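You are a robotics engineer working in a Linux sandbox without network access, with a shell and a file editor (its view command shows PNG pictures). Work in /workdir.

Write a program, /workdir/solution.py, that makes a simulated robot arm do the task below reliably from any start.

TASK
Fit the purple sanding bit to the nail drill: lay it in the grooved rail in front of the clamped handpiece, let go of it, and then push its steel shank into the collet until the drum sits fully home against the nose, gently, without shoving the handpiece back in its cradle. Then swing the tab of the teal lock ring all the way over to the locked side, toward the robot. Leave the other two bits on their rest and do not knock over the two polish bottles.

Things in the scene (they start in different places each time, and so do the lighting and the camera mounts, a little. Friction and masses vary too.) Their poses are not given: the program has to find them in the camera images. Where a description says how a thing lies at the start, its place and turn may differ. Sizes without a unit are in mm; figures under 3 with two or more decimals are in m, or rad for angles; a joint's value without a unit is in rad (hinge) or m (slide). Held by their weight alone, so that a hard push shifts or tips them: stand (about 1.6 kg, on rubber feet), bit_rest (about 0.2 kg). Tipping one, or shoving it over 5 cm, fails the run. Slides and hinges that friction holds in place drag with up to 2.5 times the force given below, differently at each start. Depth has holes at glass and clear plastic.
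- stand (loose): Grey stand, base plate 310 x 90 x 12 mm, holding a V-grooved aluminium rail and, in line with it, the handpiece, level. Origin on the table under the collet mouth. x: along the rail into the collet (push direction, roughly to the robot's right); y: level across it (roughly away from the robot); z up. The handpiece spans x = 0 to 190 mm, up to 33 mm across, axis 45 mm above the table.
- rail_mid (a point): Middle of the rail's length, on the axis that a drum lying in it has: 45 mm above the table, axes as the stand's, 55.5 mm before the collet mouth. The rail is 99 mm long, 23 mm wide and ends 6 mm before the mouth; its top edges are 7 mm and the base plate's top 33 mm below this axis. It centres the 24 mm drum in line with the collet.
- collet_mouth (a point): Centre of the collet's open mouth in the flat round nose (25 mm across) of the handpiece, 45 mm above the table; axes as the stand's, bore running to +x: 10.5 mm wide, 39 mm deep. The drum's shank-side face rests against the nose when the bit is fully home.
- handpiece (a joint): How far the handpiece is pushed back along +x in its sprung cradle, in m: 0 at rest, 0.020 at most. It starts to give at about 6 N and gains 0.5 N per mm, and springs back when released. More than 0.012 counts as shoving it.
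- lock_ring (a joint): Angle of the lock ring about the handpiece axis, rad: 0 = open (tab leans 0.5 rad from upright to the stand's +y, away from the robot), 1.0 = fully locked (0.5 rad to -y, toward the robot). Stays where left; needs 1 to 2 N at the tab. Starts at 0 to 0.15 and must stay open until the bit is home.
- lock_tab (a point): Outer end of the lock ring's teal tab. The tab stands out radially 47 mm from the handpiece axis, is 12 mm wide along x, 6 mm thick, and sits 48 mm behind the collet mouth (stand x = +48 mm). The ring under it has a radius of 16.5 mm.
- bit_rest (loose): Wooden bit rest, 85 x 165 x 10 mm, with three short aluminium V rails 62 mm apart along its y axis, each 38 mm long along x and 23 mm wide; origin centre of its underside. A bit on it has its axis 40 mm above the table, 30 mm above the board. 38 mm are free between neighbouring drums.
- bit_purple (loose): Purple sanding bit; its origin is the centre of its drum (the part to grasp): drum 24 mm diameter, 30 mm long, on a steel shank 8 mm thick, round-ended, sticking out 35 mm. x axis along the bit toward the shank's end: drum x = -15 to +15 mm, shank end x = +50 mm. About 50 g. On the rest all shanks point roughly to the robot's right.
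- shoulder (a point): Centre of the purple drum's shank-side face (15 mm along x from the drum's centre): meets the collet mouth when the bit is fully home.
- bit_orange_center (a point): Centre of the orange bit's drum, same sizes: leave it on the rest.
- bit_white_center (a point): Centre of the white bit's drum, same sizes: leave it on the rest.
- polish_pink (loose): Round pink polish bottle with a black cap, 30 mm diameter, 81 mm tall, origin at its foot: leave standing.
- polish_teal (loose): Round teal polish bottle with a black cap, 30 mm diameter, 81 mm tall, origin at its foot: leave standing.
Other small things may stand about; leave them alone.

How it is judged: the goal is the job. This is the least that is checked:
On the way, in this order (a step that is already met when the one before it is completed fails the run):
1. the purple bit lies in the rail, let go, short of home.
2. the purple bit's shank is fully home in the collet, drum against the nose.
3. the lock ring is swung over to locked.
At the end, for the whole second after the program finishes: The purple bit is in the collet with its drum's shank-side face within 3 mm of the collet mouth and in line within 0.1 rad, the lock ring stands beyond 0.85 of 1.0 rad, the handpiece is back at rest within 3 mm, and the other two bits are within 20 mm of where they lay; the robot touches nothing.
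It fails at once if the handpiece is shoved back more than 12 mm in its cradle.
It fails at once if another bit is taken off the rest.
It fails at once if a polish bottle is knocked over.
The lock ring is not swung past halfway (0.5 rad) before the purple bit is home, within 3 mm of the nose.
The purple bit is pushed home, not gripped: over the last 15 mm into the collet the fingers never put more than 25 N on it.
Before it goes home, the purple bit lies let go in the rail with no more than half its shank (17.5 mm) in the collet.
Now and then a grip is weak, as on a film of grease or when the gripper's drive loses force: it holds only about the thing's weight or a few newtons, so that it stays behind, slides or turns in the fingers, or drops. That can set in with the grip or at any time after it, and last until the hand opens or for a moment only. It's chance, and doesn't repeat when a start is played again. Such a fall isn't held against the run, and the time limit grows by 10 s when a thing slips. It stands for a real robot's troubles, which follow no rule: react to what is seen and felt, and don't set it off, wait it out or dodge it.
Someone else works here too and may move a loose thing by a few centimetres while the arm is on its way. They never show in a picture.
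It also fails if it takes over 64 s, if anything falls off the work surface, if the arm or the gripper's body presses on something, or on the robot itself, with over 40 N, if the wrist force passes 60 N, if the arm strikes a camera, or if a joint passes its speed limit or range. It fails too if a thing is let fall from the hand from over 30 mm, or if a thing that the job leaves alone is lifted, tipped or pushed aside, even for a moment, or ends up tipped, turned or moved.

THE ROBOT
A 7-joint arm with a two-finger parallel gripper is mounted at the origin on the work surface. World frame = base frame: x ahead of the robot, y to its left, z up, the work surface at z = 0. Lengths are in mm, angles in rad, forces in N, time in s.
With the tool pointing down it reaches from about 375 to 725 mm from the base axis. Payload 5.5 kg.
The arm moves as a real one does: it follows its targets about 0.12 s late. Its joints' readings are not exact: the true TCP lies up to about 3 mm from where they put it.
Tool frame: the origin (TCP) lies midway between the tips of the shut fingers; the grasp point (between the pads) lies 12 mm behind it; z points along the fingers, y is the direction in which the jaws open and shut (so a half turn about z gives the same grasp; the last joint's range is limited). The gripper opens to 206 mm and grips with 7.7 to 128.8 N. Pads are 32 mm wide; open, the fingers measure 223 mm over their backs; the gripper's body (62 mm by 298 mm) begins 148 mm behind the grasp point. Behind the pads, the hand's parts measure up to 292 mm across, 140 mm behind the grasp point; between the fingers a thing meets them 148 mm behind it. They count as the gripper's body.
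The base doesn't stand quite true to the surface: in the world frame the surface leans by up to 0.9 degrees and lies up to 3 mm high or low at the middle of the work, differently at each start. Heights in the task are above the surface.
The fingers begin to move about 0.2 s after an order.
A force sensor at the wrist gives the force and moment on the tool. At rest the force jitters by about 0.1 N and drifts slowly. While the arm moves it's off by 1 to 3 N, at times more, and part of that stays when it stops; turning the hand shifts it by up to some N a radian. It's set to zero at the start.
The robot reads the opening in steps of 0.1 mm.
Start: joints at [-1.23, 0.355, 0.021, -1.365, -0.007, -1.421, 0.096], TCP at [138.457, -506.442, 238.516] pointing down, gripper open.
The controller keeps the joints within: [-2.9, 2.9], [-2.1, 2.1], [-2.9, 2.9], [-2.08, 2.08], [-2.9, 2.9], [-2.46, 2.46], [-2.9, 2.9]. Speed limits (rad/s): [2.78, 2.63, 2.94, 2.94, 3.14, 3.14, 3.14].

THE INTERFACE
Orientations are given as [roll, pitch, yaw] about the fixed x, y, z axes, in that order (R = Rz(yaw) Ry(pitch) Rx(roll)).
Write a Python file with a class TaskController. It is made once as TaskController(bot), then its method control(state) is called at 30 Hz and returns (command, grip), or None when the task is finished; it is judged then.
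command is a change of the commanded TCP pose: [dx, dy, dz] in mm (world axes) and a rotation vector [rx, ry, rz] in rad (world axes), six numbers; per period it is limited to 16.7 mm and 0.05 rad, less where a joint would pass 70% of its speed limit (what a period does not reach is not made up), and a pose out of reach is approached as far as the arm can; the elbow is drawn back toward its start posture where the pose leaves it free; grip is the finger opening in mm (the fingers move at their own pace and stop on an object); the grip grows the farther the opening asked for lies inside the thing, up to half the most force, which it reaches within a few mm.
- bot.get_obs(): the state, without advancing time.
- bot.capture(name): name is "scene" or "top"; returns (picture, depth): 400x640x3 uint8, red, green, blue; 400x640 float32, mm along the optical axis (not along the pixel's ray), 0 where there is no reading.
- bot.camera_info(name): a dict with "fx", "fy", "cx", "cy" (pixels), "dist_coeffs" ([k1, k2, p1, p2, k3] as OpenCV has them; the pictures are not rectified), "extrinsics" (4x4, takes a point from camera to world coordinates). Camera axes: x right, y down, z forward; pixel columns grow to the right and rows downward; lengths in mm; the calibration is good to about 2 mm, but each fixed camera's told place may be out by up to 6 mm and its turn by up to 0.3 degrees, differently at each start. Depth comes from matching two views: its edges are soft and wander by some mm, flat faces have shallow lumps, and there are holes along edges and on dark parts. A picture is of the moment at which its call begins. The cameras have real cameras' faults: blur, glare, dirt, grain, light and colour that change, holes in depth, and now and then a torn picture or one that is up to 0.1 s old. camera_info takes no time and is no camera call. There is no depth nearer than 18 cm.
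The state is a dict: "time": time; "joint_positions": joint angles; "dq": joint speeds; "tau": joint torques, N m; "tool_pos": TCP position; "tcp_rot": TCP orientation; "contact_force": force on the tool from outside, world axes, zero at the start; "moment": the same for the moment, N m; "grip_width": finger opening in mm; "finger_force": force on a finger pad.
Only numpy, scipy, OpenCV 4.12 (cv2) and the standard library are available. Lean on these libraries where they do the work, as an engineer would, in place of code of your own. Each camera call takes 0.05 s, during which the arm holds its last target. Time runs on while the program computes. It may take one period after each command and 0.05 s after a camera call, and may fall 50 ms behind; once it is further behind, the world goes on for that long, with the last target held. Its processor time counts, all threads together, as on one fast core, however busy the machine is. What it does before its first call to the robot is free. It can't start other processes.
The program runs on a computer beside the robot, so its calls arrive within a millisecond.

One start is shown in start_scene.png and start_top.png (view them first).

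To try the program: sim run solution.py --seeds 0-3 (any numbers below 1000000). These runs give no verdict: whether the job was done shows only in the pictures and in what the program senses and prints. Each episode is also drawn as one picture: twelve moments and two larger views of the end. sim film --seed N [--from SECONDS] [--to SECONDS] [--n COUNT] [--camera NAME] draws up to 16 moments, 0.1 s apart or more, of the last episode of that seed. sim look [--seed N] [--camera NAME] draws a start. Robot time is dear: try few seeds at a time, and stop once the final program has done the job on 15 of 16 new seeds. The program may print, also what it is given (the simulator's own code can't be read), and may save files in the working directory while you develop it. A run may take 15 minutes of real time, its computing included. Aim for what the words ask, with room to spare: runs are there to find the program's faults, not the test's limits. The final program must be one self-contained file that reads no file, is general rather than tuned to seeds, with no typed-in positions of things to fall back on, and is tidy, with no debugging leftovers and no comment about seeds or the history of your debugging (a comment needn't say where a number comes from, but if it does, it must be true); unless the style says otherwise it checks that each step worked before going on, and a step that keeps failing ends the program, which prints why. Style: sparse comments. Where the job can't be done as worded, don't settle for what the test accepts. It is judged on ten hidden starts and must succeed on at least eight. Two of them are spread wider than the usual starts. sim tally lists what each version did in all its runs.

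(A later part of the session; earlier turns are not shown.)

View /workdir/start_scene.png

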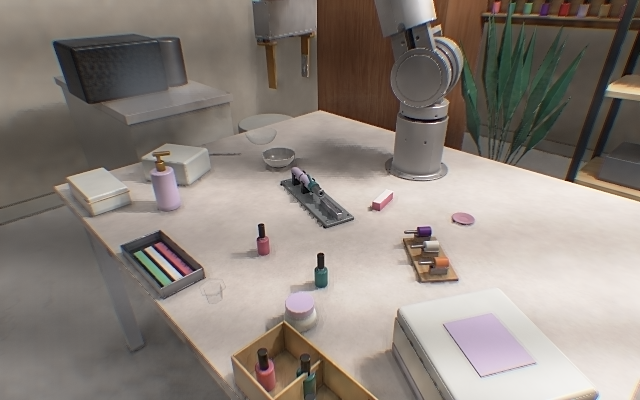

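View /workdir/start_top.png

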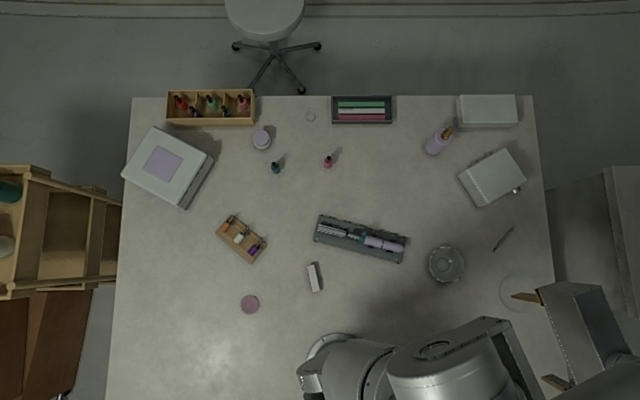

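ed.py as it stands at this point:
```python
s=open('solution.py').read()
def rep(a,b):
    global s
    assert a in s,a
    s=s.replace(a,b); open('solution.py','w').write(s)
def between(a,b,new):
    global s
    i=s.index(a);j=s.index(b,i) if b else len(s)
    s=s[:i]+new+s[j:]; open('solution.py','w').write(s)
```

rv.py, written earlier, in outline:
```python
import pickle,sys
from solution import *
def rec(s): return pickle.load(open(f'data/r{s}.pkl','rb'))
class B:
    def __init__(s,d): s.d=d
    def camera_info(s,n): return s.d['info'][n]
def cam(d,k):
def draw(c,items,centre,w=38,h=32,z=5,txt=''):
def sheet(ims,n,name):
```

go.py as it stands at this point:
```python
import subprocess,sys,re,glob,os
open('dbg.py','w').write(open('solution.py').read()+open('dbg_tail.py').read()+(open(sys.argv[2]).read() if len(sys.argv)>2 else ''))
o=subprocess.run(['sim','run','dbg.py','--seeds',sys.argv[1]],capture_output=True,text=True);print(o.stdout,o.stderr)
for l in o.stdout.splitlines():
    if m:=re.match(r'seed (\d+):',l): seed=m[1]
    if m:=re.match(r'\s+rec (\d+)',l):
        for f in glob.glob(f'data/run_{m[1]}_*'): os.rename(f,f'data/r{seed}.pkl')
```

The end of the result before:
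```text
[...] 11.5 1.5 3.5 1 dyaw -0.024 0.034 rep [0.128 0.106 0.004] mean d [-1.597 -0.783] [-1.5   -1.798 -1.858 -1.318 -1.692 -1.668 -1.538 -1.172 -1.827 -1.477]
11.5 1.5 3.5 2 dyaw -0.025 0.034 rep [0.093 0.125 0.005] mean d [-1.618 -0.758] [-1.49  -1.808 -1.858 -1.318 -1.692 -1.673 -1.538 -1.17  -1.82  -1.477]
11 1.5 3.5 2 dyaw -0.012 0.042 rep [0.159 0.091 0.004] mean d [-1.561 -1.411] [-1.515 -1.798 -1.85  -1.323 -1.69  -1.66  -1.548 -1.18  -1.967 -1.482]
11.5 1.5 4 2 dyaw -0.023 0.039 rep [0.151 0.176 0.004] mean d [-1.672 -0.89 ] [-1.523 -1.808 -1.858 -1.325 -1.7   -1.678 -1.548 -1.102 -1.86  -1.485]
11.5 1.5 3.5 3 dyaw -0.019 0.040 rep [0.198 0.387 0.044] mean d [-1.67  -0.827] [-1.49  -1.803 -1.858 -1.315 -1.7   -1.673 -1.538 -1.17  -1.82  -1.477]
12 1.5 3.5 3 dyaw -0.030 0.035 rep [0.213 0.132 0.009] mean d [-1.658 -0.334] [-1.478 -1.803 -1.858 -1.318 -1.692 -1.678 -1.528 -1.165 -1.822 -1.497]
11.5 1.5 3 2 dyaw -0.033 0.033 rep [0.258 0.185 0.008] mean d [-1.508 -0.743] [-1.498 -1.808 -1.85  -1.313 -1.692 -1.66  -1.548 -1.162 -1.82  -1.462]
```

```bash
cd /workdir; python3 - <<'E'
from ed import *
between("BIT = [","STAND = [",'''BIT = [(rod([(-15, 10), (-13.5, 11.5), (13.5, 11.5), (15, 10)]), 2 * PURPLE),
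       (rod([(15, 3.5), (47, 3.5), (49.5, 1.5)]), GREY)]
''')
E
cat > summ.py <<'E'
from rv import *
ims=[]
for s in sys.argv[1:]:
    d=rec(s);L=d['log'];o=[]
    for i in range(1,len(L)):
        if L[i][0]['finger_force']>10>=L[i-1][0]['finger_force'] and L[i][0]['grip_width']>20:
            j=i
            while L[j-1][0]['finger_force']>0.05 or L[j-2][0]['finger_force']>0.05: j-=1
            o.append('grip@%.1f first touch w=%.1f'%(L[i][0]['time'],L[j][0]['grip_width']))
    q=np.array([l[0]['joint_positions'] for l in L])
    print(s,o,'qmax',abs(q).max(0))
    a,b=cam(d,1),cam(d,len(d['looks'])-1)
    A,Bb=[np.clip(c.picture[150:330,190:490,::-1]*190,0,255).astype(np.uint8) for c in (a,b)]
    row=[cv2.resize(x,None,fx=1.7,fy=1.7,interpolation=cv2.INTER_CUBIC) for x in (A,Bb,cv2.convertScaleAbs(cv2.absdiff(A,Bb),alpha=2.5))]
    z=draw(b,[],apply(d['stand'],(15,0,55)),28,22,7,txt=s);row.append(cv2.resize(z,(388,306)))
    ims.append(np.hstack(row))
sheet(ims,1,'summ.png')
E
rm verbose; python3 go.py 4-9; python3 summ.py 4 5 6 7 8 9
```

View /workdir/pics/summ.png

```text
seed 4: ran (35.44 s, 1.24 s of it while the program computed)
  peaks (forces smoothed over 0.04 s; joint_speed as a share of its limit): {'wrist_N': 14.14, 'joint_speed': 0.32}
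  printed:
      [7.8] feel from 6.6 True short [ 0.95  0.32 14.62] in stand [-241.09 -113.47   54.63]
      [16.7] feel from 15.9 True short [-0.3   0.1   6.57] in stand [-61.98  -0.39  40.57]
      [19.0] drum_in_rail -63.7
      [24.7] feel from 23.6 True short [ 1.14  4.9  -0.04] in stand [-45.03  -0.12  42.98]
      [26.2] drum_in_rail -15.7
      [32.0] feel from 30.7 True short [ 2.95 -0.78  2.21] in stand [48.02 -6.12 73.59]
      [34.1] ring_angle 1.0
      [34.1] drum_in_rail -13.6
    Done: the bit is home and the ring is locked.
      rec 30804
seed 5: ran (35.77 s, 1.13 s of it while the program computed)
  peaks (forces smoothed over 0.04 s; joint_speed as a share of its limit): {'wrist_N': 13.4, 'joint_speed': 0.35}
  printed:
      [8.2] feel from 6.5 True short [-0.15 -0.29 11.08] in stand [-194.53 -193.33   51.08]
      [16.9] feel from 16.3 True short [-0.14 -0.08  8.57] in stand [-62.    -0.17  42.57]
      [19.2] drum_in_rail -65.3
      [25.0] feel from 23.8 True short [0.47 4.76 0.14] in stand [-44.78  -0.15  43.09]
      [26.5] drum_in_rail -14.8
      [32.3] feel from 30.9 True short [ 2.52 -0.36  1.99] in stand [48.01 -6.6  73.36]
      [34.4] ring_angle 1.0
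      [34.4] drum_in_rail -14.7
    Done: the bit is home and the ring is locked.
      rec 30802
seed 6: ran (37.27 s, 1.1 s of it while the program computed)
  peaks (forces smoothed over 0.04 s; joint_speed as a share of its limit): {'wrist_N': 10.9, 'joint_speed': 0.3}
  printed:
      [8.0] feel from 6.8 True short [ 0.26  0.26 14.9 ] in stand [-459.23  -20.15   54.9 ]
      [17.7] feel from 17.1 True short [-0.07 -0.16  8.53] in stand [-61.83  -0.14  42.53]
      [20.0] drum_in_rail -66.5
      [26.1] feel from 24.7 True short [-0.12  2.6   0.04] in stand [-42.59  -0.33  43.04]
      [27.6] drum_in_rail -14.8
      [33.8] feel from 32.1 True short [ 0.28 -0.12  0.33] in stand [48.09 -8.86 71.68]
      [35.9] ring_angle 1.0
      [35.9] drum_in_rail -15.5
    Done: the bit is home and the ring is locked.
      rec 30801
seed 7: ran (36.78 s, 1.22 s of it while the program computed)
  peaks (forces smoothed over 0.04 s; joint_speed as a share of its limit): {'wrist_N': 13.35, 'joint_speed': 0.34}
  printed:
      [8.0] feel from 6.7 True short [-0.27 -0.4  13.88] in stand [-315.   -242.84   53.88]
      [17.7] feel from 16.9 True short [-0.64 -0.33  6.56] in stand [-61.66  -0.54  40.57]
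      [20.0] drum_in_rail -66.3
      [26.1] feel from 24.7 True short [ 0.23  2.84 -0.01] in stand [-42.83  -0.26  42.96]
      [27.6] drum_in_rail -16.4
      [33.3] feel from 32.1 True short [ 2.79 -0.88  2.28] in stand [48.35 -6.23 73.63]
      [35.4] ring_angle 1.0
      [35.4] drum_in_rail -13.7
    Done: the bit is home and the ring is locked.
      rec 30803
seed 8: ran (36.12 s, 1.08 s of it while the program computed)
  peaks (forces smoothed over 0.04 s; joint_speed as a share of its limit): {'wrist_N': 9.2, 'joint_speed': 0.26}; upsets: ['stand was moved 16 mm at 13.0 s']
  printed:
      [8.2] feel from 6.6 True short [-0.45  0.03 11.73] in stand [-315.13  138.28   51.73]
      [17.5] feel from 16.8 True short [-0.43  0.08  7.26] in stand [-62.14  -0.45  41.26]
      [19.8] drum_in_rail -61.5
      [25.2] feel from 24.2 True short [-1.26  6.61 -0.09] in stand [-46.73  -0.19  42.93]
      [26.6] drum_in_rail -15.0
      [32.6] feel from 31.1 True short [1.72 0.39 1.29] in stand [47.88 -7.39 72.65]
      [34.8] ring_angle 1.05
      [34.8] drum_in_rail -15.3
    Done: the bit is home and the ring is locked.
      rec 8194
seed 9: ran (35.86 s, 1.29 s of it while the program computed)
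  peaks (forces smoothed over 0.04 s; joint_speed as a share of its limit): {'wrist_N': 11.3, 'joint_speed': 0.27}; upsets: ['stand was moved 22 mm at 3.1 s']
  printed:
      [8.6] feel from 6.9 True short [ 0.22  0.16 10.79] in stand [-395.22   50.5    50.79]
      [17.5] feel from 17.4 True short [-0.3 -0.  12.8] in stand [-62.02  -0.42  46.8 ]
      [19.7] drum_in_rail -61.4
      [25.2] feel from 24.2 True short [-1.25  5.91 -0.1 ] in stand [-46.03  -0.31  42.91]
      [26.7] drum_in_rail -12.6
      [32.5] feel from 31.1 True short [2.75 0.47 2.1 ] in stand [47.97 -6.38 73.47]
      [34.5] ring_angle 1.05
      [34.5] drum_in_rail -13.8
    Done: the bit is home and the ring is locked.
      rec 8218
seed 4 drawn, picture: /workdir/pics/film_23_4.png
seed 5 drawn, picture: /workdir/pics/film_23_5.png
seed 6 drawn, picture: /workdir/pics/film_23_6.png
seed 7 drawn, picture: /workdir/pics/film_23_7.png
seed 8 drawn, picture: /workdir/pics/film_23_8.png
seed 9 drawn, picture: /workdir/pics/film_23_9.png
6 run
 
4 ['grip@10.7 first touch w=24.5'] qmax [1.23 0.72 0.17 1.46 0.09 1.42 2.27]
5 ['grip@11.0 first touch w=24.5'] qmax [1.23 0.69 0.2  1.75 0.06 1.42 2.44]
6 ['grip@10.8 first touch w=24.5'] qmax [1.23 0.66 0.2  1.7  0.1  1.42 2.31]
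7 ['grip@10.8 first touch w=32.3'] qmax [1.23 0.67 0.54 1.84 0.15 1.42 1.45]
8 ['grip@11.0 first touch w=24.5'] qmax [1.23 0.67 0.54 1.85 0.26 1.42 1.88]
9 ['grip@11.5 first touch w=25.7', 'grip@12.6 first touch w=25.7'] qmax [1.23 0.7  0.2  1.6  0.12 1.42 2.07]
```

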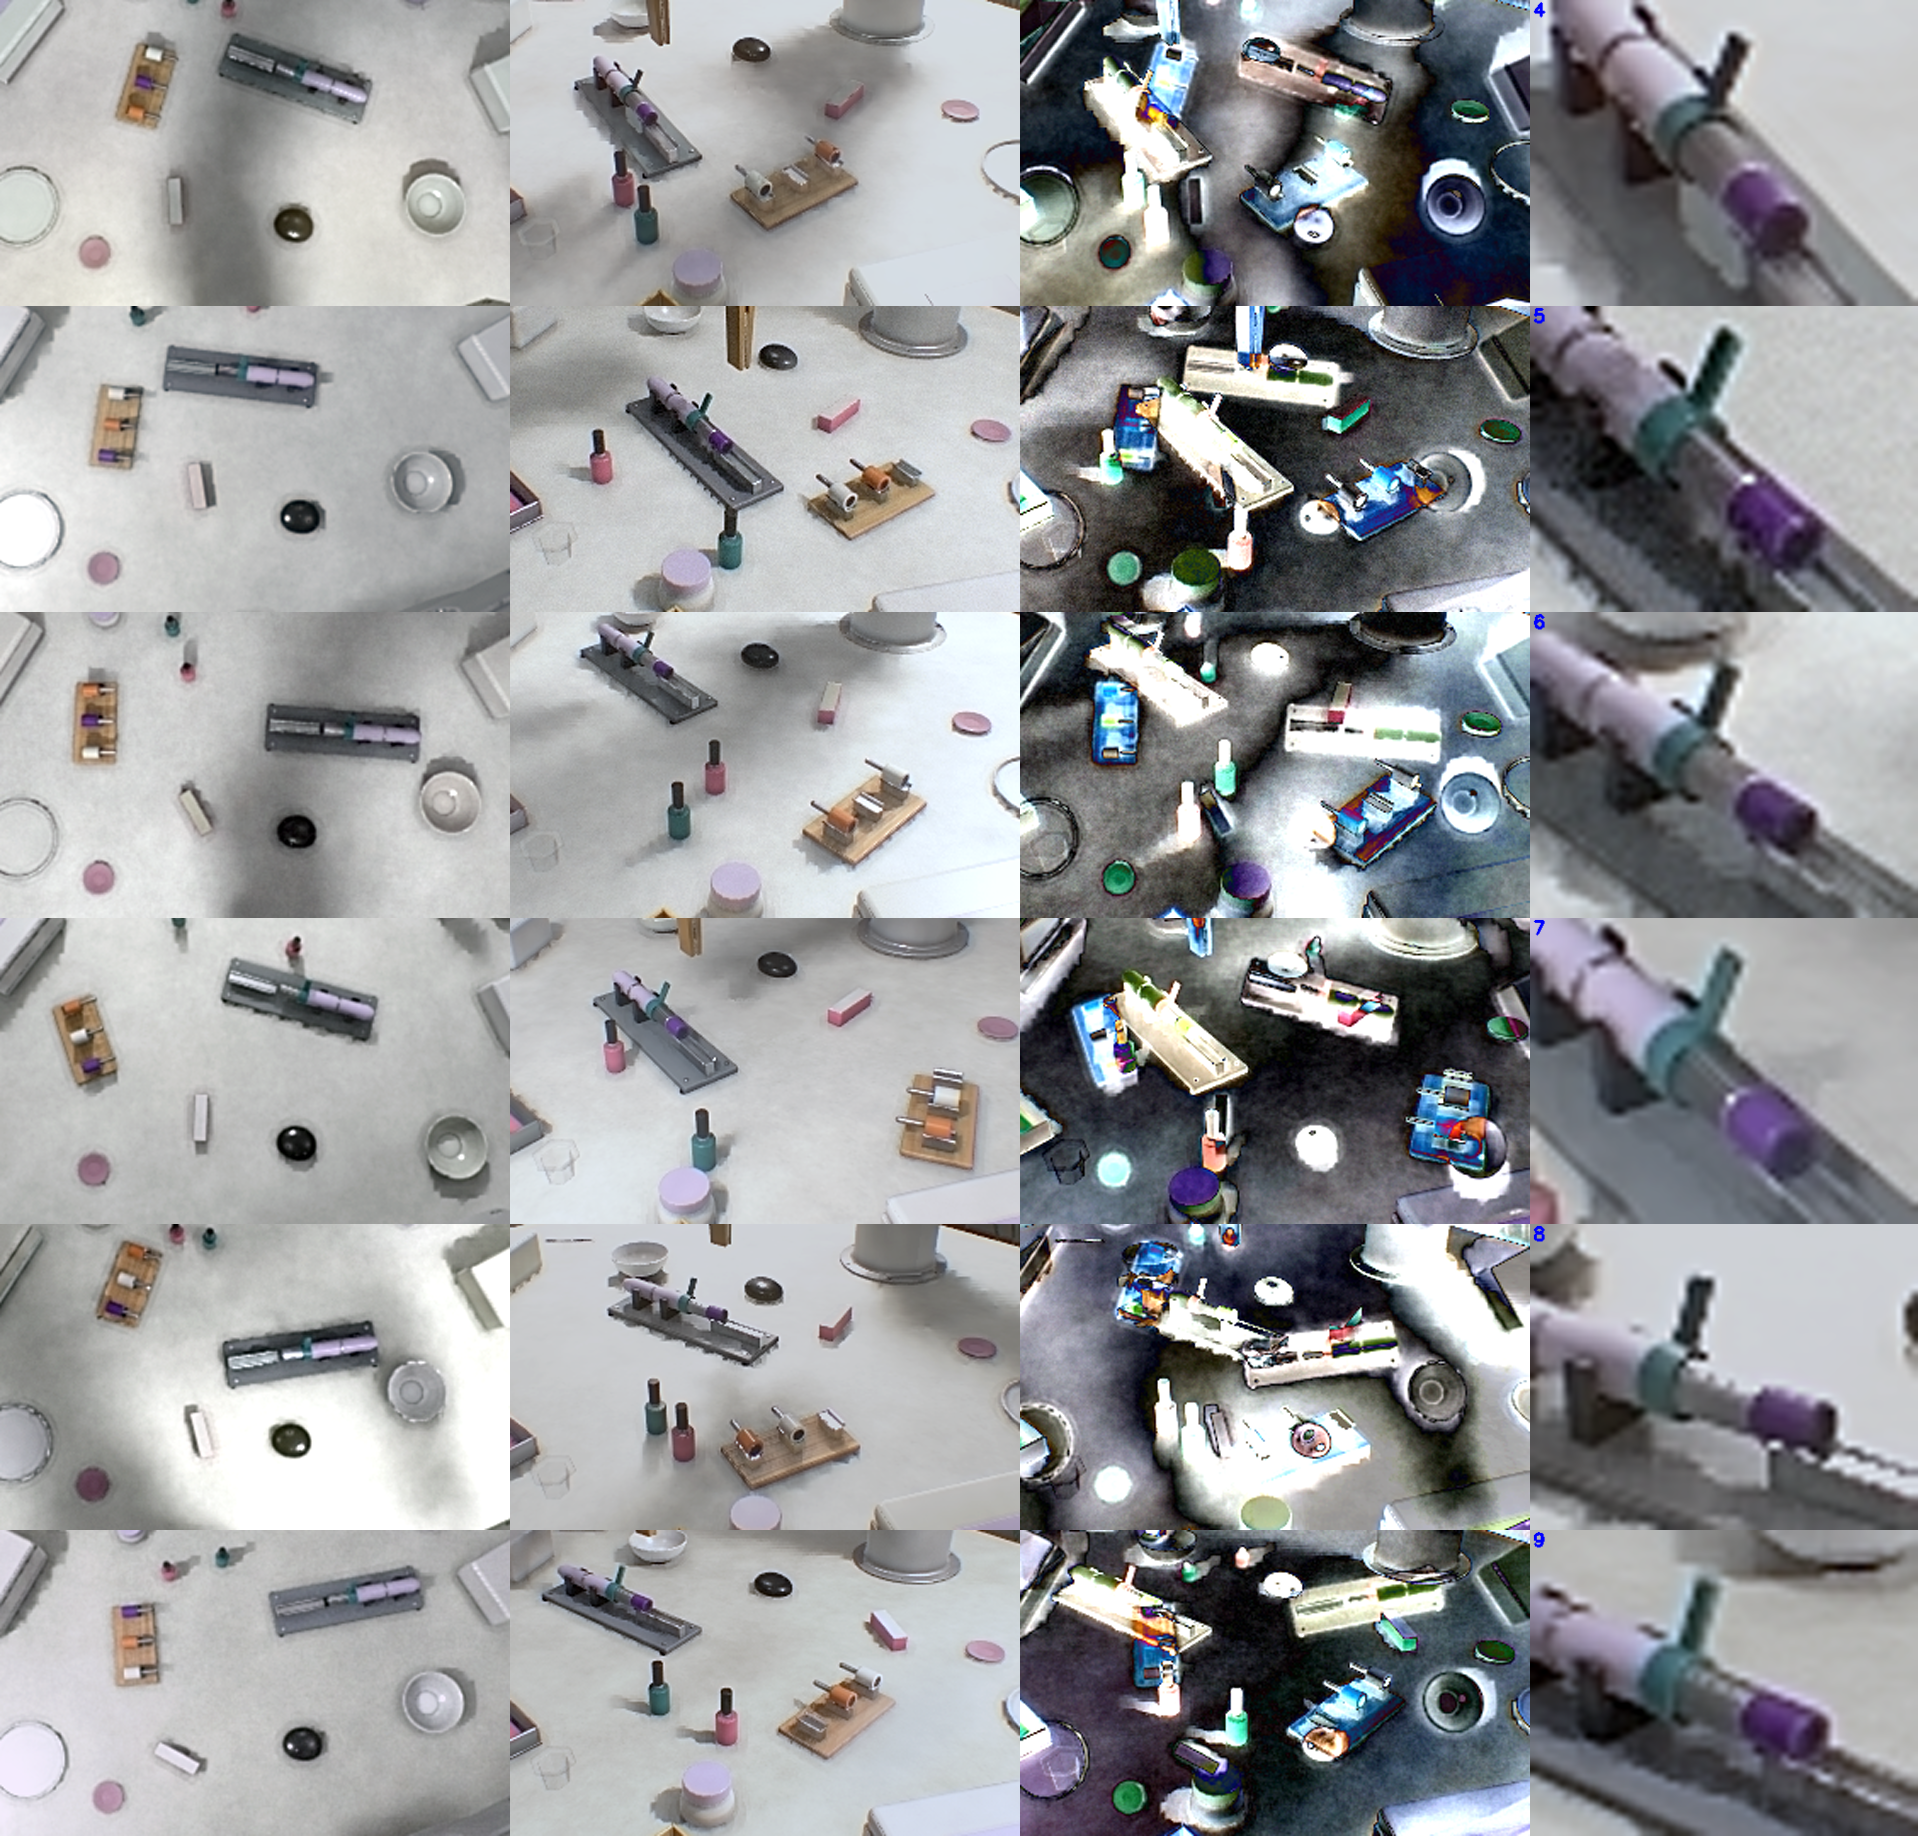

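```bash
cd /workdir; sed -i 's/a,b=cam(d,1)/a,b=cam(d,0)/' summ.py; python3 rv.py 9 11.4 12.9 2;echo; python3 rv.py 9 17.3 18.3 2; echo; python3 rv.py 7 10.2 11.0 2; cat > t8.py <<'E'
from rv import *
for s in sys.argv[1:]:
    d=rec(s);T0=None;print('seed',s)
    for k in range(3,len(d['looks'])):
        c=cam(d,k)
        if c.name=='top':continue
        T0=c.T.copy() if T0 is None else T0
        used=T0[:3,3]-c.T[:3,3];c.T=T0.copy();H=c.hand;r=c.sight(H[:3,3]);a=unit(np.cross(r,Z));b=np.cross(a,r)
        T,e=c.fit(finger_model(c.st['grip_width']),lambda u,v:pose(u*a+v*b)@H,(18,18),(1.5,1.5));o=T[:3,3]-H[:3,3]
        print(k,H[:3,3].round(),round(c.st['grip_width']),'face %.2f'%abs(H[:3,0]@a),np.array([o@a,o@b,e]).round(2),'in use',np.array([used@a,used@b]).round(1))
E
python3 t8.py 5 6 7; python3 rv.py 7
```

View /workdir/pics/rv.png

```text
11.40 [-402.99   73.43   35.  ] [-402.89   72.7    34.65] [ 0.39 -0.31 -0.19] 19.0 26.8 0.0
11.47 [-402.99   73.43   35.  ] [-402.92   72.66   34.65] [ 0.25 -0.98  0.12] 19.0 24.5 0.3
11.53 [-402.99   73.43   35.  ] [-402.93   72.63   34.66] [ 0.33 -0.82  0.27] 19.0 23.2 64.4
11.60 [-402.99   73.43   35.  ] [-402.91   72.61   34.67] [ 0.39 -0.6  -0.55] 19.0 23.2 64.4
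11.67 [-402.99   73.43   35.  ] [-402.88   72.6    34.68] [ 0.39 -0.42 -0.69] 19.0 23.2 64.4
11.73 [-402.98   73.41   36.55] [-402.85   72.58   34.69] [ 0.4  -0.19 -0.73] 19.0 23.2 64.4
11.80 [-402.97   73.37   41.08] [-402.86   72.56   34.69] [ 0.37 -0.44 -0.69] 19.0 23.2 64.4
11.87 [-402.96   73.31   48.18] [-402.88   72.5    35.09] [ 0.29  0.23 -1.85] 19.0 23.2 64.4
11.93 [-402.94   73.23   57.21] [-402.04   70.59   38.34] [ 0.56 -0.78 -3.03] 19.0 23.2 64.4
12.00 [-402.91   73.14   67.38] [-401.38   69.89   46.07] [ 0.93 -0.58 -1.61] 19.0 23.2 64.4
12.07 [-402.89   73.05   77.79] [-401.28   71.18   57.38] [ 0.73 -0.62 -1.76] 19.0 23.2 64.4
12.13 [-402.87   72.96   87.5 ] [-401.43   72.94   69.82] [ 0.   -0.38 -0.61] 19.0 23.2 64.4
12.20 [-402.85   72.89   95.65] [-402.14   73.91   81.36] [ 0.86 -0.39 -0.16] 19.0 23.2 64.4
12.27 [-402.83   72.83  101.53] [-403.24   74.17   91.15] [ 1.17 -0.    0.37] 19.0 23.2 64.4
12.33 [-402.83   72.81  104.61] [-404.49   73.99   98.71] [-0.25  0.    0.67] 19.0 23.2 64.4
12.40 [-402.56   72.84  105.  ] [-405.36   73.82  103.55] [-0.17 -0.51  0.94] 19.0 23.7 15.0
12.47 [-400.45   73.13  105.01] [-405.41   73.64  105.43] [-0.36 -0.49  0.65] 19.0 23.8 3.9
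12.53 [-396.26   73.68  105.03] [-404.13   73.47  105.47] [-0.06 -0.65 -0.52] 19.0 23.8 3.5
12.60 [-390.04   74.45  105.06] [-401.23   74.13  105.45] [-0.79 -0.36 -1.2 ] 19.0 22.9 64.4
12.67 [-381.86   75.36  105.11] [-396.32   75.01  105.35] [-0.9   0.14 -0.48] 19.0 22.9 64.4
12.73 [-371.82   76.33  105.16] [-389.13   75.33  105.09] [ 0.11 -0.26 -1.16] 19.0 22.9 64.4
12.80 [-360.05   77.25  105.21] [-379.85   75.16  104.83] [-0.77 -1.03 -1.  ] 19.0 22.9 64.4
12.87 [-346.7    78.02  105.28] [-368.88   74.89  104.69] [-0.18 -0.33 -0.48] 19.0 22.9 64.4

17.32 [-61.84   0.14  47.95] [-61.46  -0.16  49.99] [ 0.94 -0.3  -1.1 ] 19.0 22.9 64.4
17.38 [-61.84   0.11  46.65] [-61.69  -0.11  48.69] [ 0.43 -0.32 -0.76] 19.0 22.9 64.4
17.45 [-61.84   0.1   45.73] [-61.83  -0.09  47.4 ] [ 0.4  -0.93  2.4 ] 19.0 22.9 64.4
17.52 [-61.84   0.1   49.56] [-61.88  -0.79  46.42] [-0.01 -5.82  7.39] 20.2 22.9 64.4
17.58 [-61.84   0.1   49.56] [-61.75  -0.87  46.44] [-1.02 -5.08  6.96] 22.5 22.9 64.4
17.65 [-61.84   0.1   49.56] [-61.75  -0.87  46.44] [-0.81 -5.17  6.96] 24.8 22.9 64.4
17.72 [-61.84   0.1   49.56] [-61.76  -0.86  46.44] [-0.92 -5.3   6.86] 27.1 22.9 64.4
17.78 [-61.84   0.1   49.56] [-61.76  -0.87  46.44] [-0.85 -4.73  6.47] 29.4 23.2 40.9
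17.85 [-61.84   0.1   49.56] [-61.76  -0.8   46.44] [0.31 0.31 0.19] 31.7 24.3 0.1
17.92 [-61.84   0.1   49.56] [-61.76  -0.81  46.44] [ 0.23 -0.65  0.04] 34.0 26.0 0.1
17.98 [-61.84   0.1   49.56] [-61.85  -1.13  46.44] [ 0.02 -0.03  0.14] 34.0 28.2 0.0
18.05 [-61.84   0.1   49.56] [-62.03  -1.85  46.45] [ 0.44 -0.27  0.21] 34.0 30.6 0.0
18.12 [-61.84   0.1   49.56] [-62.29  -2.02  46.56] [ 0.63 -0.59 -0.11] 34.0 32.9 0.0
18.18 [-61.84   0.1   49.56] [-62.42  -1.63  46.88] [ 0.04 -0.15 -0.08] 34.0 33.7 0.0
18.25 [-61.84   0.09  51.1 ] [-62.41  -1.06  47.48] [ 0.35 -0.04 -0.17] 34.0 34.0 0.0

10.22 [-306.92 -252.29   35.  ] [-306.75 -252.5    35.82] [ 1.43 -2.28 -0.71] 35.8 38.1 0.0
10.29 [-306.92 -252.29   35.  ] [-306.48 -252.71   34.92] [ 1.28 -2.13 -0.27] 33.5 38.1 0.0
10.36 [-306.92 -252.29   35.  ] [-306.05 -253.03   34.52] [ 2.02 -2.22 -0.21] 31.3 38.1 0.0
10.43 [-306.92 -252.29   35.  ] [-305.71 -253.27   34.42] [ 1.78 -2.08 -0.16] 29.1 36.6 0.0
10.49 [-306.92 -252.29   35.  ] [-305.4  -253.48   34.38] [ 1.67 -2.14 -0.1 ] 26.8 34.5 0.0
10.56 [-306.92 -252.29   35.  ] [-305.08 -253.71   34.28] [ 1.62 -2.2   0.23] 24.6 32.3 0.1
10.62 [-306.92 -252.29   35.  ] [-304.74 -253.93   34.11] [ 1.53 -1.68  0.09] 22.4 30.1 0.3
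10.69 [-306.92 -252.29   35.  ] [-304.82 -253.86   34.1 ] [ 1.53 -1.85 -0.05] 20.1 27.9 0.2
10.76 [-306.92 -252.29   35.  ] [-305.39 -253.45   34.31] [ 1.96 -1.89 -0.07] 19.0 25.7 0.2
10.82 [-306.92 -252.29   35.  ] [-306.05 -252.97   34.58] [ 1.87 -2.19 -0.41] 19.0 23.7 21.5
10.89 [-306.92 -252.29   35.  ] [-306.52 -252.7    34.74] [ 1.6  -2.14 -0.52] 19.0 23.2 64.4
10.96 [-306.92 -252.29   35.  ] [-306.71 -252.58   34.79] [ 1.62 -2.06 -0.45] 19.0 23.2 64.4
seed 5
3 [417. 285. 128.] 38 face 0.80 [-0.94  1.5   0.91] in use [0. 0.]
4 [417. 282.  66.] 0 face 0.82 [-1.31  1.88  0.81] in use [-0.7  1.5]
5 [418. 283.  66.] 0 face 0.82 [-1.31  1.12  0.81] in use [-0.7  1.5]
6 [592. 126. 105.] 23 face 0.60 [-1.69  1.69  0.96] in use [-0.5  1.6]
7 [594. 124.  69.] 23 face 0.59 [-1.69  8.62  0.89] in use [-0.9  1.6]
8 [603. 168.  96.] 0 face 0.62 [-1.31  0.94  0.92] in use [-1.3  3.3]
9 [600. 167.  63.] 0 face 0.62 [-1.69 14.63  0.81] in use [-1.3  2.3]
10 [596. 115. 106.] 0 face 0.58 [-0.94  0.75  0.87] in use [-1.2  2.3]
11 [623.   9. 103.] 0 face 0.49 [-2.63 18.19  0.79] in use [-1.1  2.4]
12 [549.  69. 155.] 0 face 0.59 [-1.5   0.37  0.85] in use [-1.2  2.3]
seed 6
3 [506. 315. 126.] 38 face 0.84 [ 0.38 -1.5   0.93] in use [0. 0.]
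4 [505. 312.  63.] 0 face 0.88 [-0.19 18.94  0.67] in use [ 0.6 -1.5]
5 [506. 313.  68.] 0 face 0.88 [ 0.19 -0.75  0.69] in use [ 0.6 -1.5]
6 [498. -85. 105.] 23 face 0.57 [-3.19 -0.19  0.96] in use [ 0.2 -1.6]
7 [504. -81.  74.] 23 face 0.56 [-3.38 18.75  0.96] in use [-1.  -1.1]
8 [510. -38. 100.] 0 face 0.58 [-2.81 -1.12  0.88] in use [-2. -0.]
9 [506. -35.  66.] 0 face 0.59 [-3.   -2.44  0.71] in use [-2.3 -0.4]
10 [505. -92. 109.] 0 face 0.56 [-3.38 -0.94  0.91] in use [-2.3 -0.3]
11 [ 538. -193.  108.] 0 face 0.48 [-4.5  18.56  0.79] in use [-2.3 -0.2]
12 [ 461. -138.  160.] 0 face 0.56 [-3.94 -0.38  0.89] in use [-2.3 -0.3]
seed 7
3 [394. 318. 127.] 38 face 0.84 [5.63 1.5  0.74] in use [0. 0.]
4 [394. 317.  65.] 0 face 1.00 [4.69 2.06 0.78] in use [5.6 1.5]
5 [393. 316.  68.] 0 face 1.00 [5.62 0.94 0.79] in use [5.6 1.5]
6 [595.  30. 103.] 23 face 0.50 [ 5.62 18.56  0.73] in use [5.4 0.2]
7 [600.  32.  72.] 23 face 0.47 [ 5.25 19.12  0.6 ] in use [5.4 1.8]
8 [609.  73.  98.] 0 face 0.50 [ 5.25 19.31  0.6 ] in use [5.4 1.9]
9 [608.  75.  65.] 0 face 0.50 [5.63 0.19 0.57] in use [5.5 2.4]
10 [601.  20. 108.] 0 face 0.46 [ 6.   18.94  0.61] in use [5.5 2.4]
11 [624. -84. 105.] 0 face 0.38 [ 5.63 -0.37  0.63] in use [5.4 2.2]
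12 [552. -22. 157.] 0 face 0.48 [5.81 0.38 0.66] in use [5.5 2.6]
```

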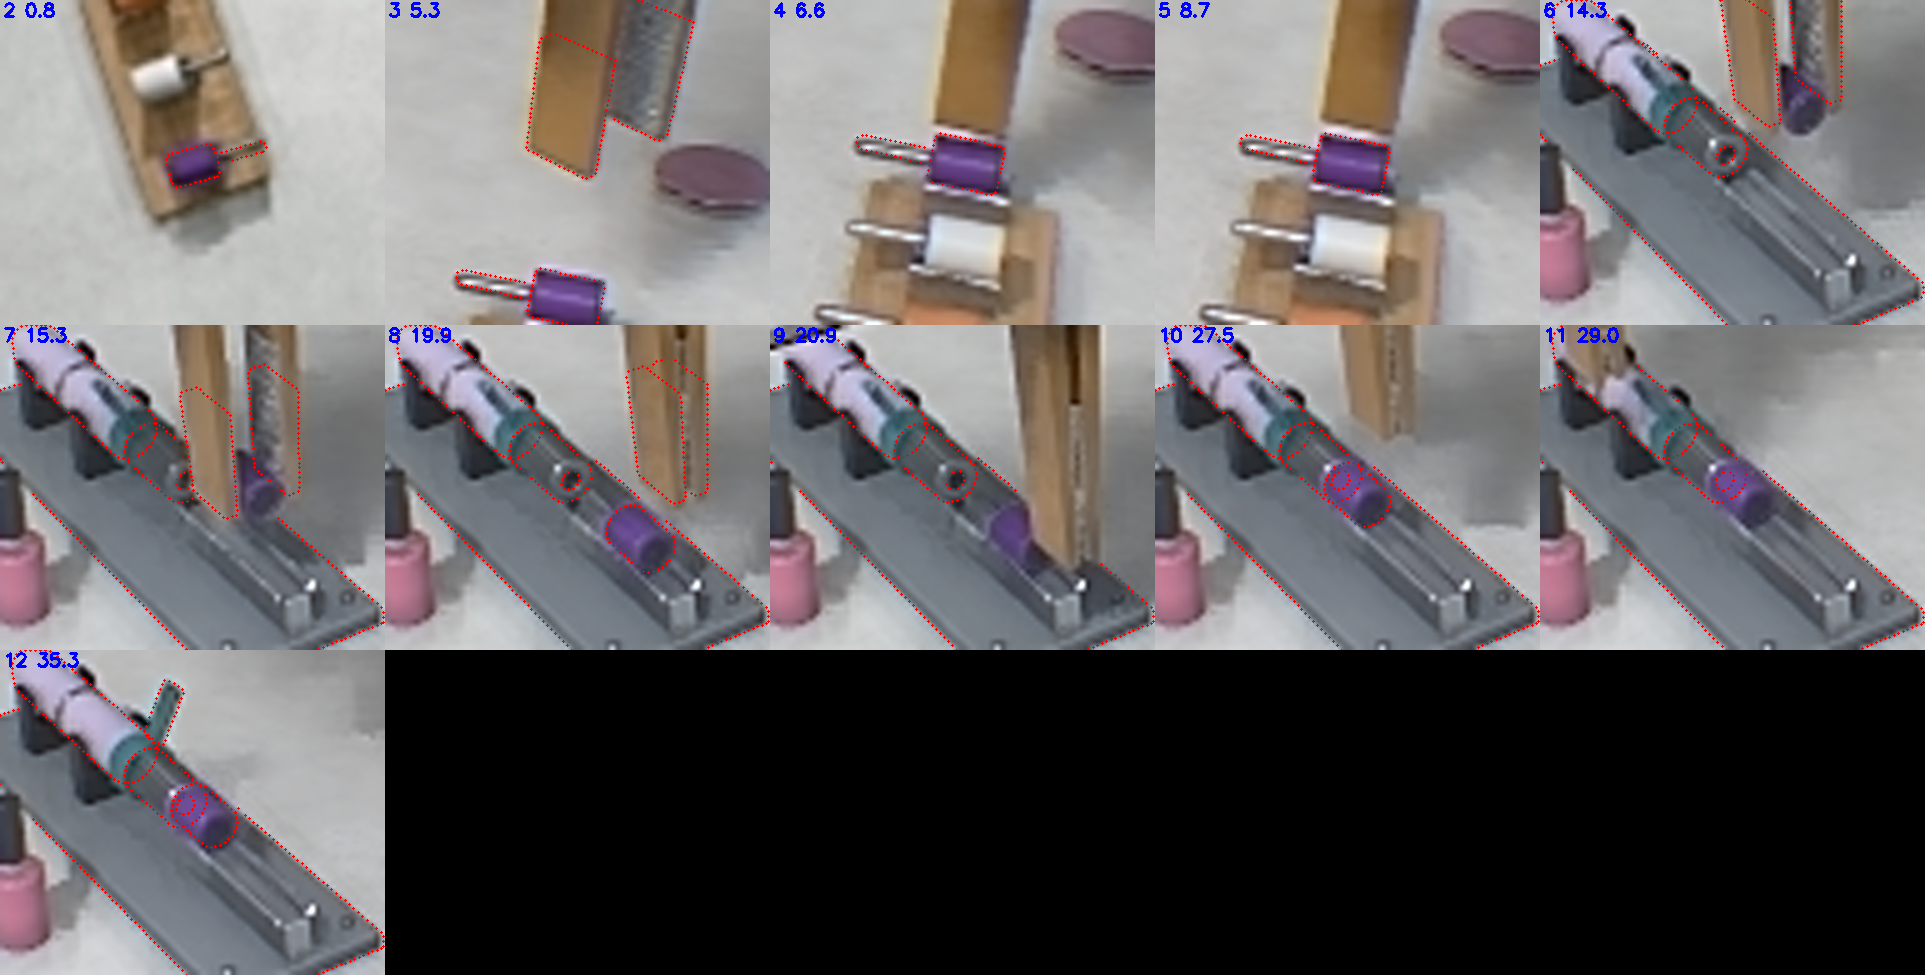

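```bash
cd /workdir; cat > t9.py <<'E'
from rv import *
V=[]
for s in range(10):
    d=rec(s);T0=None
    for k in range(3,len(d['looks'])):
        c=cam(d,k)
        if c.name=='top' or c.t<3:continue
        T0=c.T.copy() if T0 is None else T0
        c.T=T0.copy();c.s=s;V.append(c)
def mkc(w,tw):
    def contrast(self,pixels,normals,tints):
        step = sample(self.picture, pixels - 0.7 * normals) - sample(self.picture, pixels + 0.7 * normals)
        e=np.sqrt(np.linalg.norm(step, axis=-1) + 0.05) + tw * (step * tints).sum(-1)
        return np.average(e,axis=-1,weights=np.where(normals[:,1]>.45,w,np.where(normals[:,1]<-.45,0,1)))
    return contrast
for w,tw in ((4,2),(4,5),(8,5),(4,10)):
    Camera.contrast=mkc(w,tw);R={}
    for c in V:
        H=c.hand;r=c.sight(H[:3,3]);a=unit(np.cross(r,Z));b=np.cross(a,r)
        T,e=c.fit(finger_model(c.st['grip_width']),lambda u,v:pose(u*a+v*b)@H,(18,18),(1.5,1.5));o=T[:3,3]-H[:3,3]
        R.setdefault(c.s,[]).append((o@a,o@b,e,abs(H[:3,0]@a)))
    print(w,tw)
    for s,r in R.items(): r=np.array(r);print(s,r[:,1].round(1),r[:,0].round(1),'%.2f %.2f'%(r[:,2].min(),r[3,3]))
E
python3 t9.py
```

```text
4 2
0 [ 5.6  5.1  4.5  4.9 14.8  3.9  3.6  3.4  4.1  3.4] [3.6 4.5 3.7 4.3 4.7 4.9 4.7 4.9 4.7 4.5] 0.71 0.32
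1 [-4.3 -4.1 -5.1 -5.8 -5.2 -5.6 -5.3 -6.2 -5.8 -6.2 -5.6 -6.2] [1.1 1.1 1.1 1.1 1.5 0.4 0.2 0.9 0.4 0.9 0.4 0.9] 0.96 0.83
2 [-5.6 -5.1 -6.7 -7.1 -7.9 -7.1 -8.4 -7.3 -8.2 -6.6] [6.  6.6 6.  5.3 5.1 5.1 4.3 5.3 4.5 4.5] 0.65 0.32
3 [-2.6 -2.8 -4.5 -2.8 -1.9 -3.2 -2.6 -3.2] [1.7 2.1 1.9 0.6 1.5 2.1 0.4 1.7] 0.65 0.77
4 [3.  2.2 2.4 2.4 1.9 2.2 1.9 2.2 1.3 2.1] [2.8 2.6 3.  2.3 2.4 2.3 1.3 2.4 1.1 1.7] 0.75 0.40
5 [ 1.7  1.3  1.3  1.3  2.3  0.9  0.   0.7 -0.6  0.6] [-0.9 -1.3 -1.1 -1.9 -1.5 -1.3 -1.9 -0.9 -2.4 -1.5] 0.77 0.60
6 [-1.5 -1.7 -0.7 -0.6 19.1 -1.1 -2.2 -0.8 -0.4 -0.4] [ 0.6 -0.2 -0.  -3.2 -3.6 -2.6 -3.4 -3.4 -3.8 -3.4] 0.71 0.57
7 [ 1.5  2.1  0.9  7.5  5.6  0.4  0.2  0.7 -0.7 -0. ] [5.6 4.7 5.6 5.6 5.6 5.2 5.6 6.6 5.6 5.8] 0.58 0.50
8 [-2.6 -2.1 -2.4 -2.1 -2.8 -2.6 -2.6 -2.4 -2.1 -1.7] [-0.4 -0.4 -0.8 -1.5 -0.9 -1.5 -1.3 -1.7 -3.  -1.9] 0.91 0.81
9 [-1.7 -1.9 -2.8 -4.1 -3.8 -3.2 -3.7 -4.1 -3.6 -3.6] [6.2 6.4 6.4 6.  5.8 4.9 5.4 5.3 3.9 4.5] 0.84 0.70
4 5
0 [ 5.6  5.1  6.9  6.  14.8  3.9  3.6  3.4  4.7  3.4] [3.6 4.3 3.2 4.3 4.7 4.9 4.7 4.9 5.1 4.5] 0.86 0.32
1 [-4.3 -4.1 -4.7 -5.8 -5.2 -5.6 -5.3 -6.2 -5.8 -6.2 -5.6 -6.2] [0.9 0.9 0.9 1.1 1.5 0.4 0.2 1.1 0.4 1.1 0.4 0.9] 1.12 0.83
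2 [-5.6 -4.9 -6.6 -6.9 -7.9 -7.3 -6.7 -7.3 -8.2 -6.8] [6.  6.4 6.  5.2 5.1 5.2 4.5 5.3 4.5 4.7] 0.79 0.32
3 [-2.6 -2.8 -1.7 -2.6 -1.9 -3.  -2.4 -3.2] [1.7 1.7 1.9 0.4 1.1 2.1 0.4 1.7] 0.81 0.77
4 [3.  2.4 2.6 2.6 1.7 2.2 2.1 2.2 1.7 2.1] [2.8 2.6 3.  2.2 2.4 2.3 1.3 2.4 1.3 1.7] 0.85 0.40
5 [1.7 1.9 1.3 1.3 2.6 0.9 2.6 0.7 4.1 0.6] [-1.1 -1.7 -1.1 -1.7 -1.5 -1.5 -1.1 -0.9 -2.2 -1.5] 0.95 0.60
6 [-1.5 -1.5 -0.7 -0.6 19.3 -1.1 -2.1 -0.8 -0.4 -0.4] [ 0.4 -0.4 -0.  -3.2 -3.6 -2.6 -3.2 -3.4 -3.8 -3.4] 0.85 0.57
7 [ 1.7  2.1  0.7  7.3  5.6  0.4  0.8  0.6 -0.7 -0. ] [5.4 4.3 5.2 5.6 5.6 5.2 5.6 6.4 5.6 5.8] 0.71 0.50
8 [-2.6 -2.1 -2.4 -2.1 -2.8 -2.6 -2.6 -2.4 -2.2 -1.9] [-0.4 -0.4 -0.8 -1.5 -0.9 -1.5 -1.3 -1.7 -2.8 -1.7] 1.11 0.81
9 [-1.7 -0.9  0.  -4.1 -3.8 -3.2 -3.7 -4.1 -3.6 -3.6] [6.2 6.4 6.  6.  5.8 4.9 5.4 5.4 3.9 4.7] 1.00 0.70
8 5
0 [5.8 5.1 6.9 5.8 4.5 3.9 3.6 3.4 3.2 3.4] [3.6 4.5 3.2 4.5 4.9 4.9 4.7 5.1 5.4 4.7] 0.86 0.32
1 [-4.3 -4.1 -4.7 -6.  -5.2 -5.6 -5.3 -6.2 -5.8 -6.2 -5.6 -6.2] [0.9 0.9 0.9 1.3 1.5 0.4 0.2 0.9 0.6 1.1 0.4 0.9] 1.09 0.83
2 [-5.6 -5.1 -6.7 -7.1 -7.9 -7.3 -8.4 -7.3 -8.2 -7.1] [6.  6.8 6.  5.3 5.2 5.2 4.3 5.3 4.5 4.7] 0.79 0.32
3 [-2.6 -2.8 -1.7 -2.6 -1.9 -3.  -2.4 -3.2] [1.7 1.7 2.2 0.4 1.5 2.1 0.4 1.7] 0.78 0.77
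4 [3.  2.2 2.6 2.6 1.7 2.2 1.9 2.1 1.5 2.1] [2.8 2.6 3.  2.4 3.2 2.3 1.5 2.6 1.3 1.9] 0.84 0.40
5 [1.7 1.9 1.3 1.3 2.3 0.9 0.2 0.7 3.4 0.6] [-1.1 -1.7 -1.3 -1.7 -1.3 -1.3 -1.9 -0.9 -2.1 -1.5] 0.89 0.60
6 [-1.5 -1.5 -0.7 -0.8  0.6 -1.3  0.4 -0.8 -0.6 -0.6] [ 0.4 -0.4 -0.  -3.2 -2.8 -2.4 -1.5 -3.4 -3.4 -3.4] 0.82 0.57
7 [ 1.5  2.1  0.7  1.3  5.1  0.4  0.2  0.7 -0.7 -0. ] [5.6 4.3 5.2 5.8 5.8 5.1 5.6 6.6 5.6 5.8] 0.68 0.50
8 [-2.6 -2.1 -2.4 -2.1 -3.  -2.6 -2.6 -2.4 -2.2 -1.9] [-0.4 -0.4 -0.8 -1.9 -0.6 -1.3 -1.3 -1.7 -2.6 -1.9] 1.11 0.81
9 [-1.7 -1.1  0.  -4.3 -3.8 -3.2 -3.7 -3.9 -3.6 -3.6] [6.2 6.2 6.  6.6 5.6 4.9 5.6 5.4 3.9 4.7] 0.98 0.70
4 10
0 [5.8 8.2 6.8 6.2 6.4 3.6 3.9 3.4 4.7 3.4] [3.4 3.6 3.  4.3 4.5 5.1 4.9 4.9 5.3 4.7] 1.11 0.32
1 [-4.3 -3.9 -4.7 -6.  -5.2 -5.6 -5.3 -6.2 -5.8 -6.2 -5.6 -6.2] [0.9 0.9 0.9 1.3 1.5 0.4 0.2 1.1 0.6 1.1 0.4 0.9] 1.35 0.83
2 [-5.6 -3.4 -6.4 -6.9 -7.7 -7.3 -0.6 -7.3 -8.1 -7.1] [6.  5.8 6.  5.2 5.3 5.2 4.7 5.3 4.5 4.7] 1.02 0.32
3 [-2.6 -2.8 -1.5 -2.4 -2.1 -2.8 -2.4 -3.2] [1.7 1.7 1.7 0.2 1.1 1.7 0.4 1.7] 1.07 0.77
4 [ 3.   4.9  2.6 19.3  1.7  1.9  2.2  2.1  2.2  2.1] [2.8 2.6 3.  1.7 2.6 2.3 1.3 2.6 1.5 1.7] 1.03 0.40
5 [1.5 1.9 1.7 1.3 3.  0.9 2.6 0.7 3.4 0.6] [-1.3 -1.7 -1.3 -1.7 -1.5 -1.5 -1.3 -0.9 -2.1 -1.5] 1.27 0.60
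6 [-1.5 -1.1 -0.7 -0.6 19.3 -1.3  0.6 -0.8 -0.6 -0.6] [ 0.2 -0.2 -0.  -3.2 -3.4 -2.4 -1.9 -3.4 -3.6 -3.4] 1.08 0.57
7 [ 1.7  2.1  0.7  3.6  4.9  0.4  0.8  0.6 -0.8  0.2] [5.3 4.1 5.2 5.6 5.6 5.2 5.6 6.4 5.8 5.8] 0.94 0.50
8 [-2.6 -2.1 -2.4 -2.1 -2.8 -2.6 -2.6 -2.4 -2.2 -1.9] [-0.6 -0.4 -0.8 -1.7 -0.9 -1.3 -1.3 -1.7 -2.6 -1.7] 1.44 0.81
9 [-1.7  0.   0.  -4.1 -3.6 -3.2 -3.7 -4.1 -3.6 -3.6] [6.2 6.2 5.8 6.  5.6 5.1 5.6 5.6 3.9 4.7] 1.34 0.70
```

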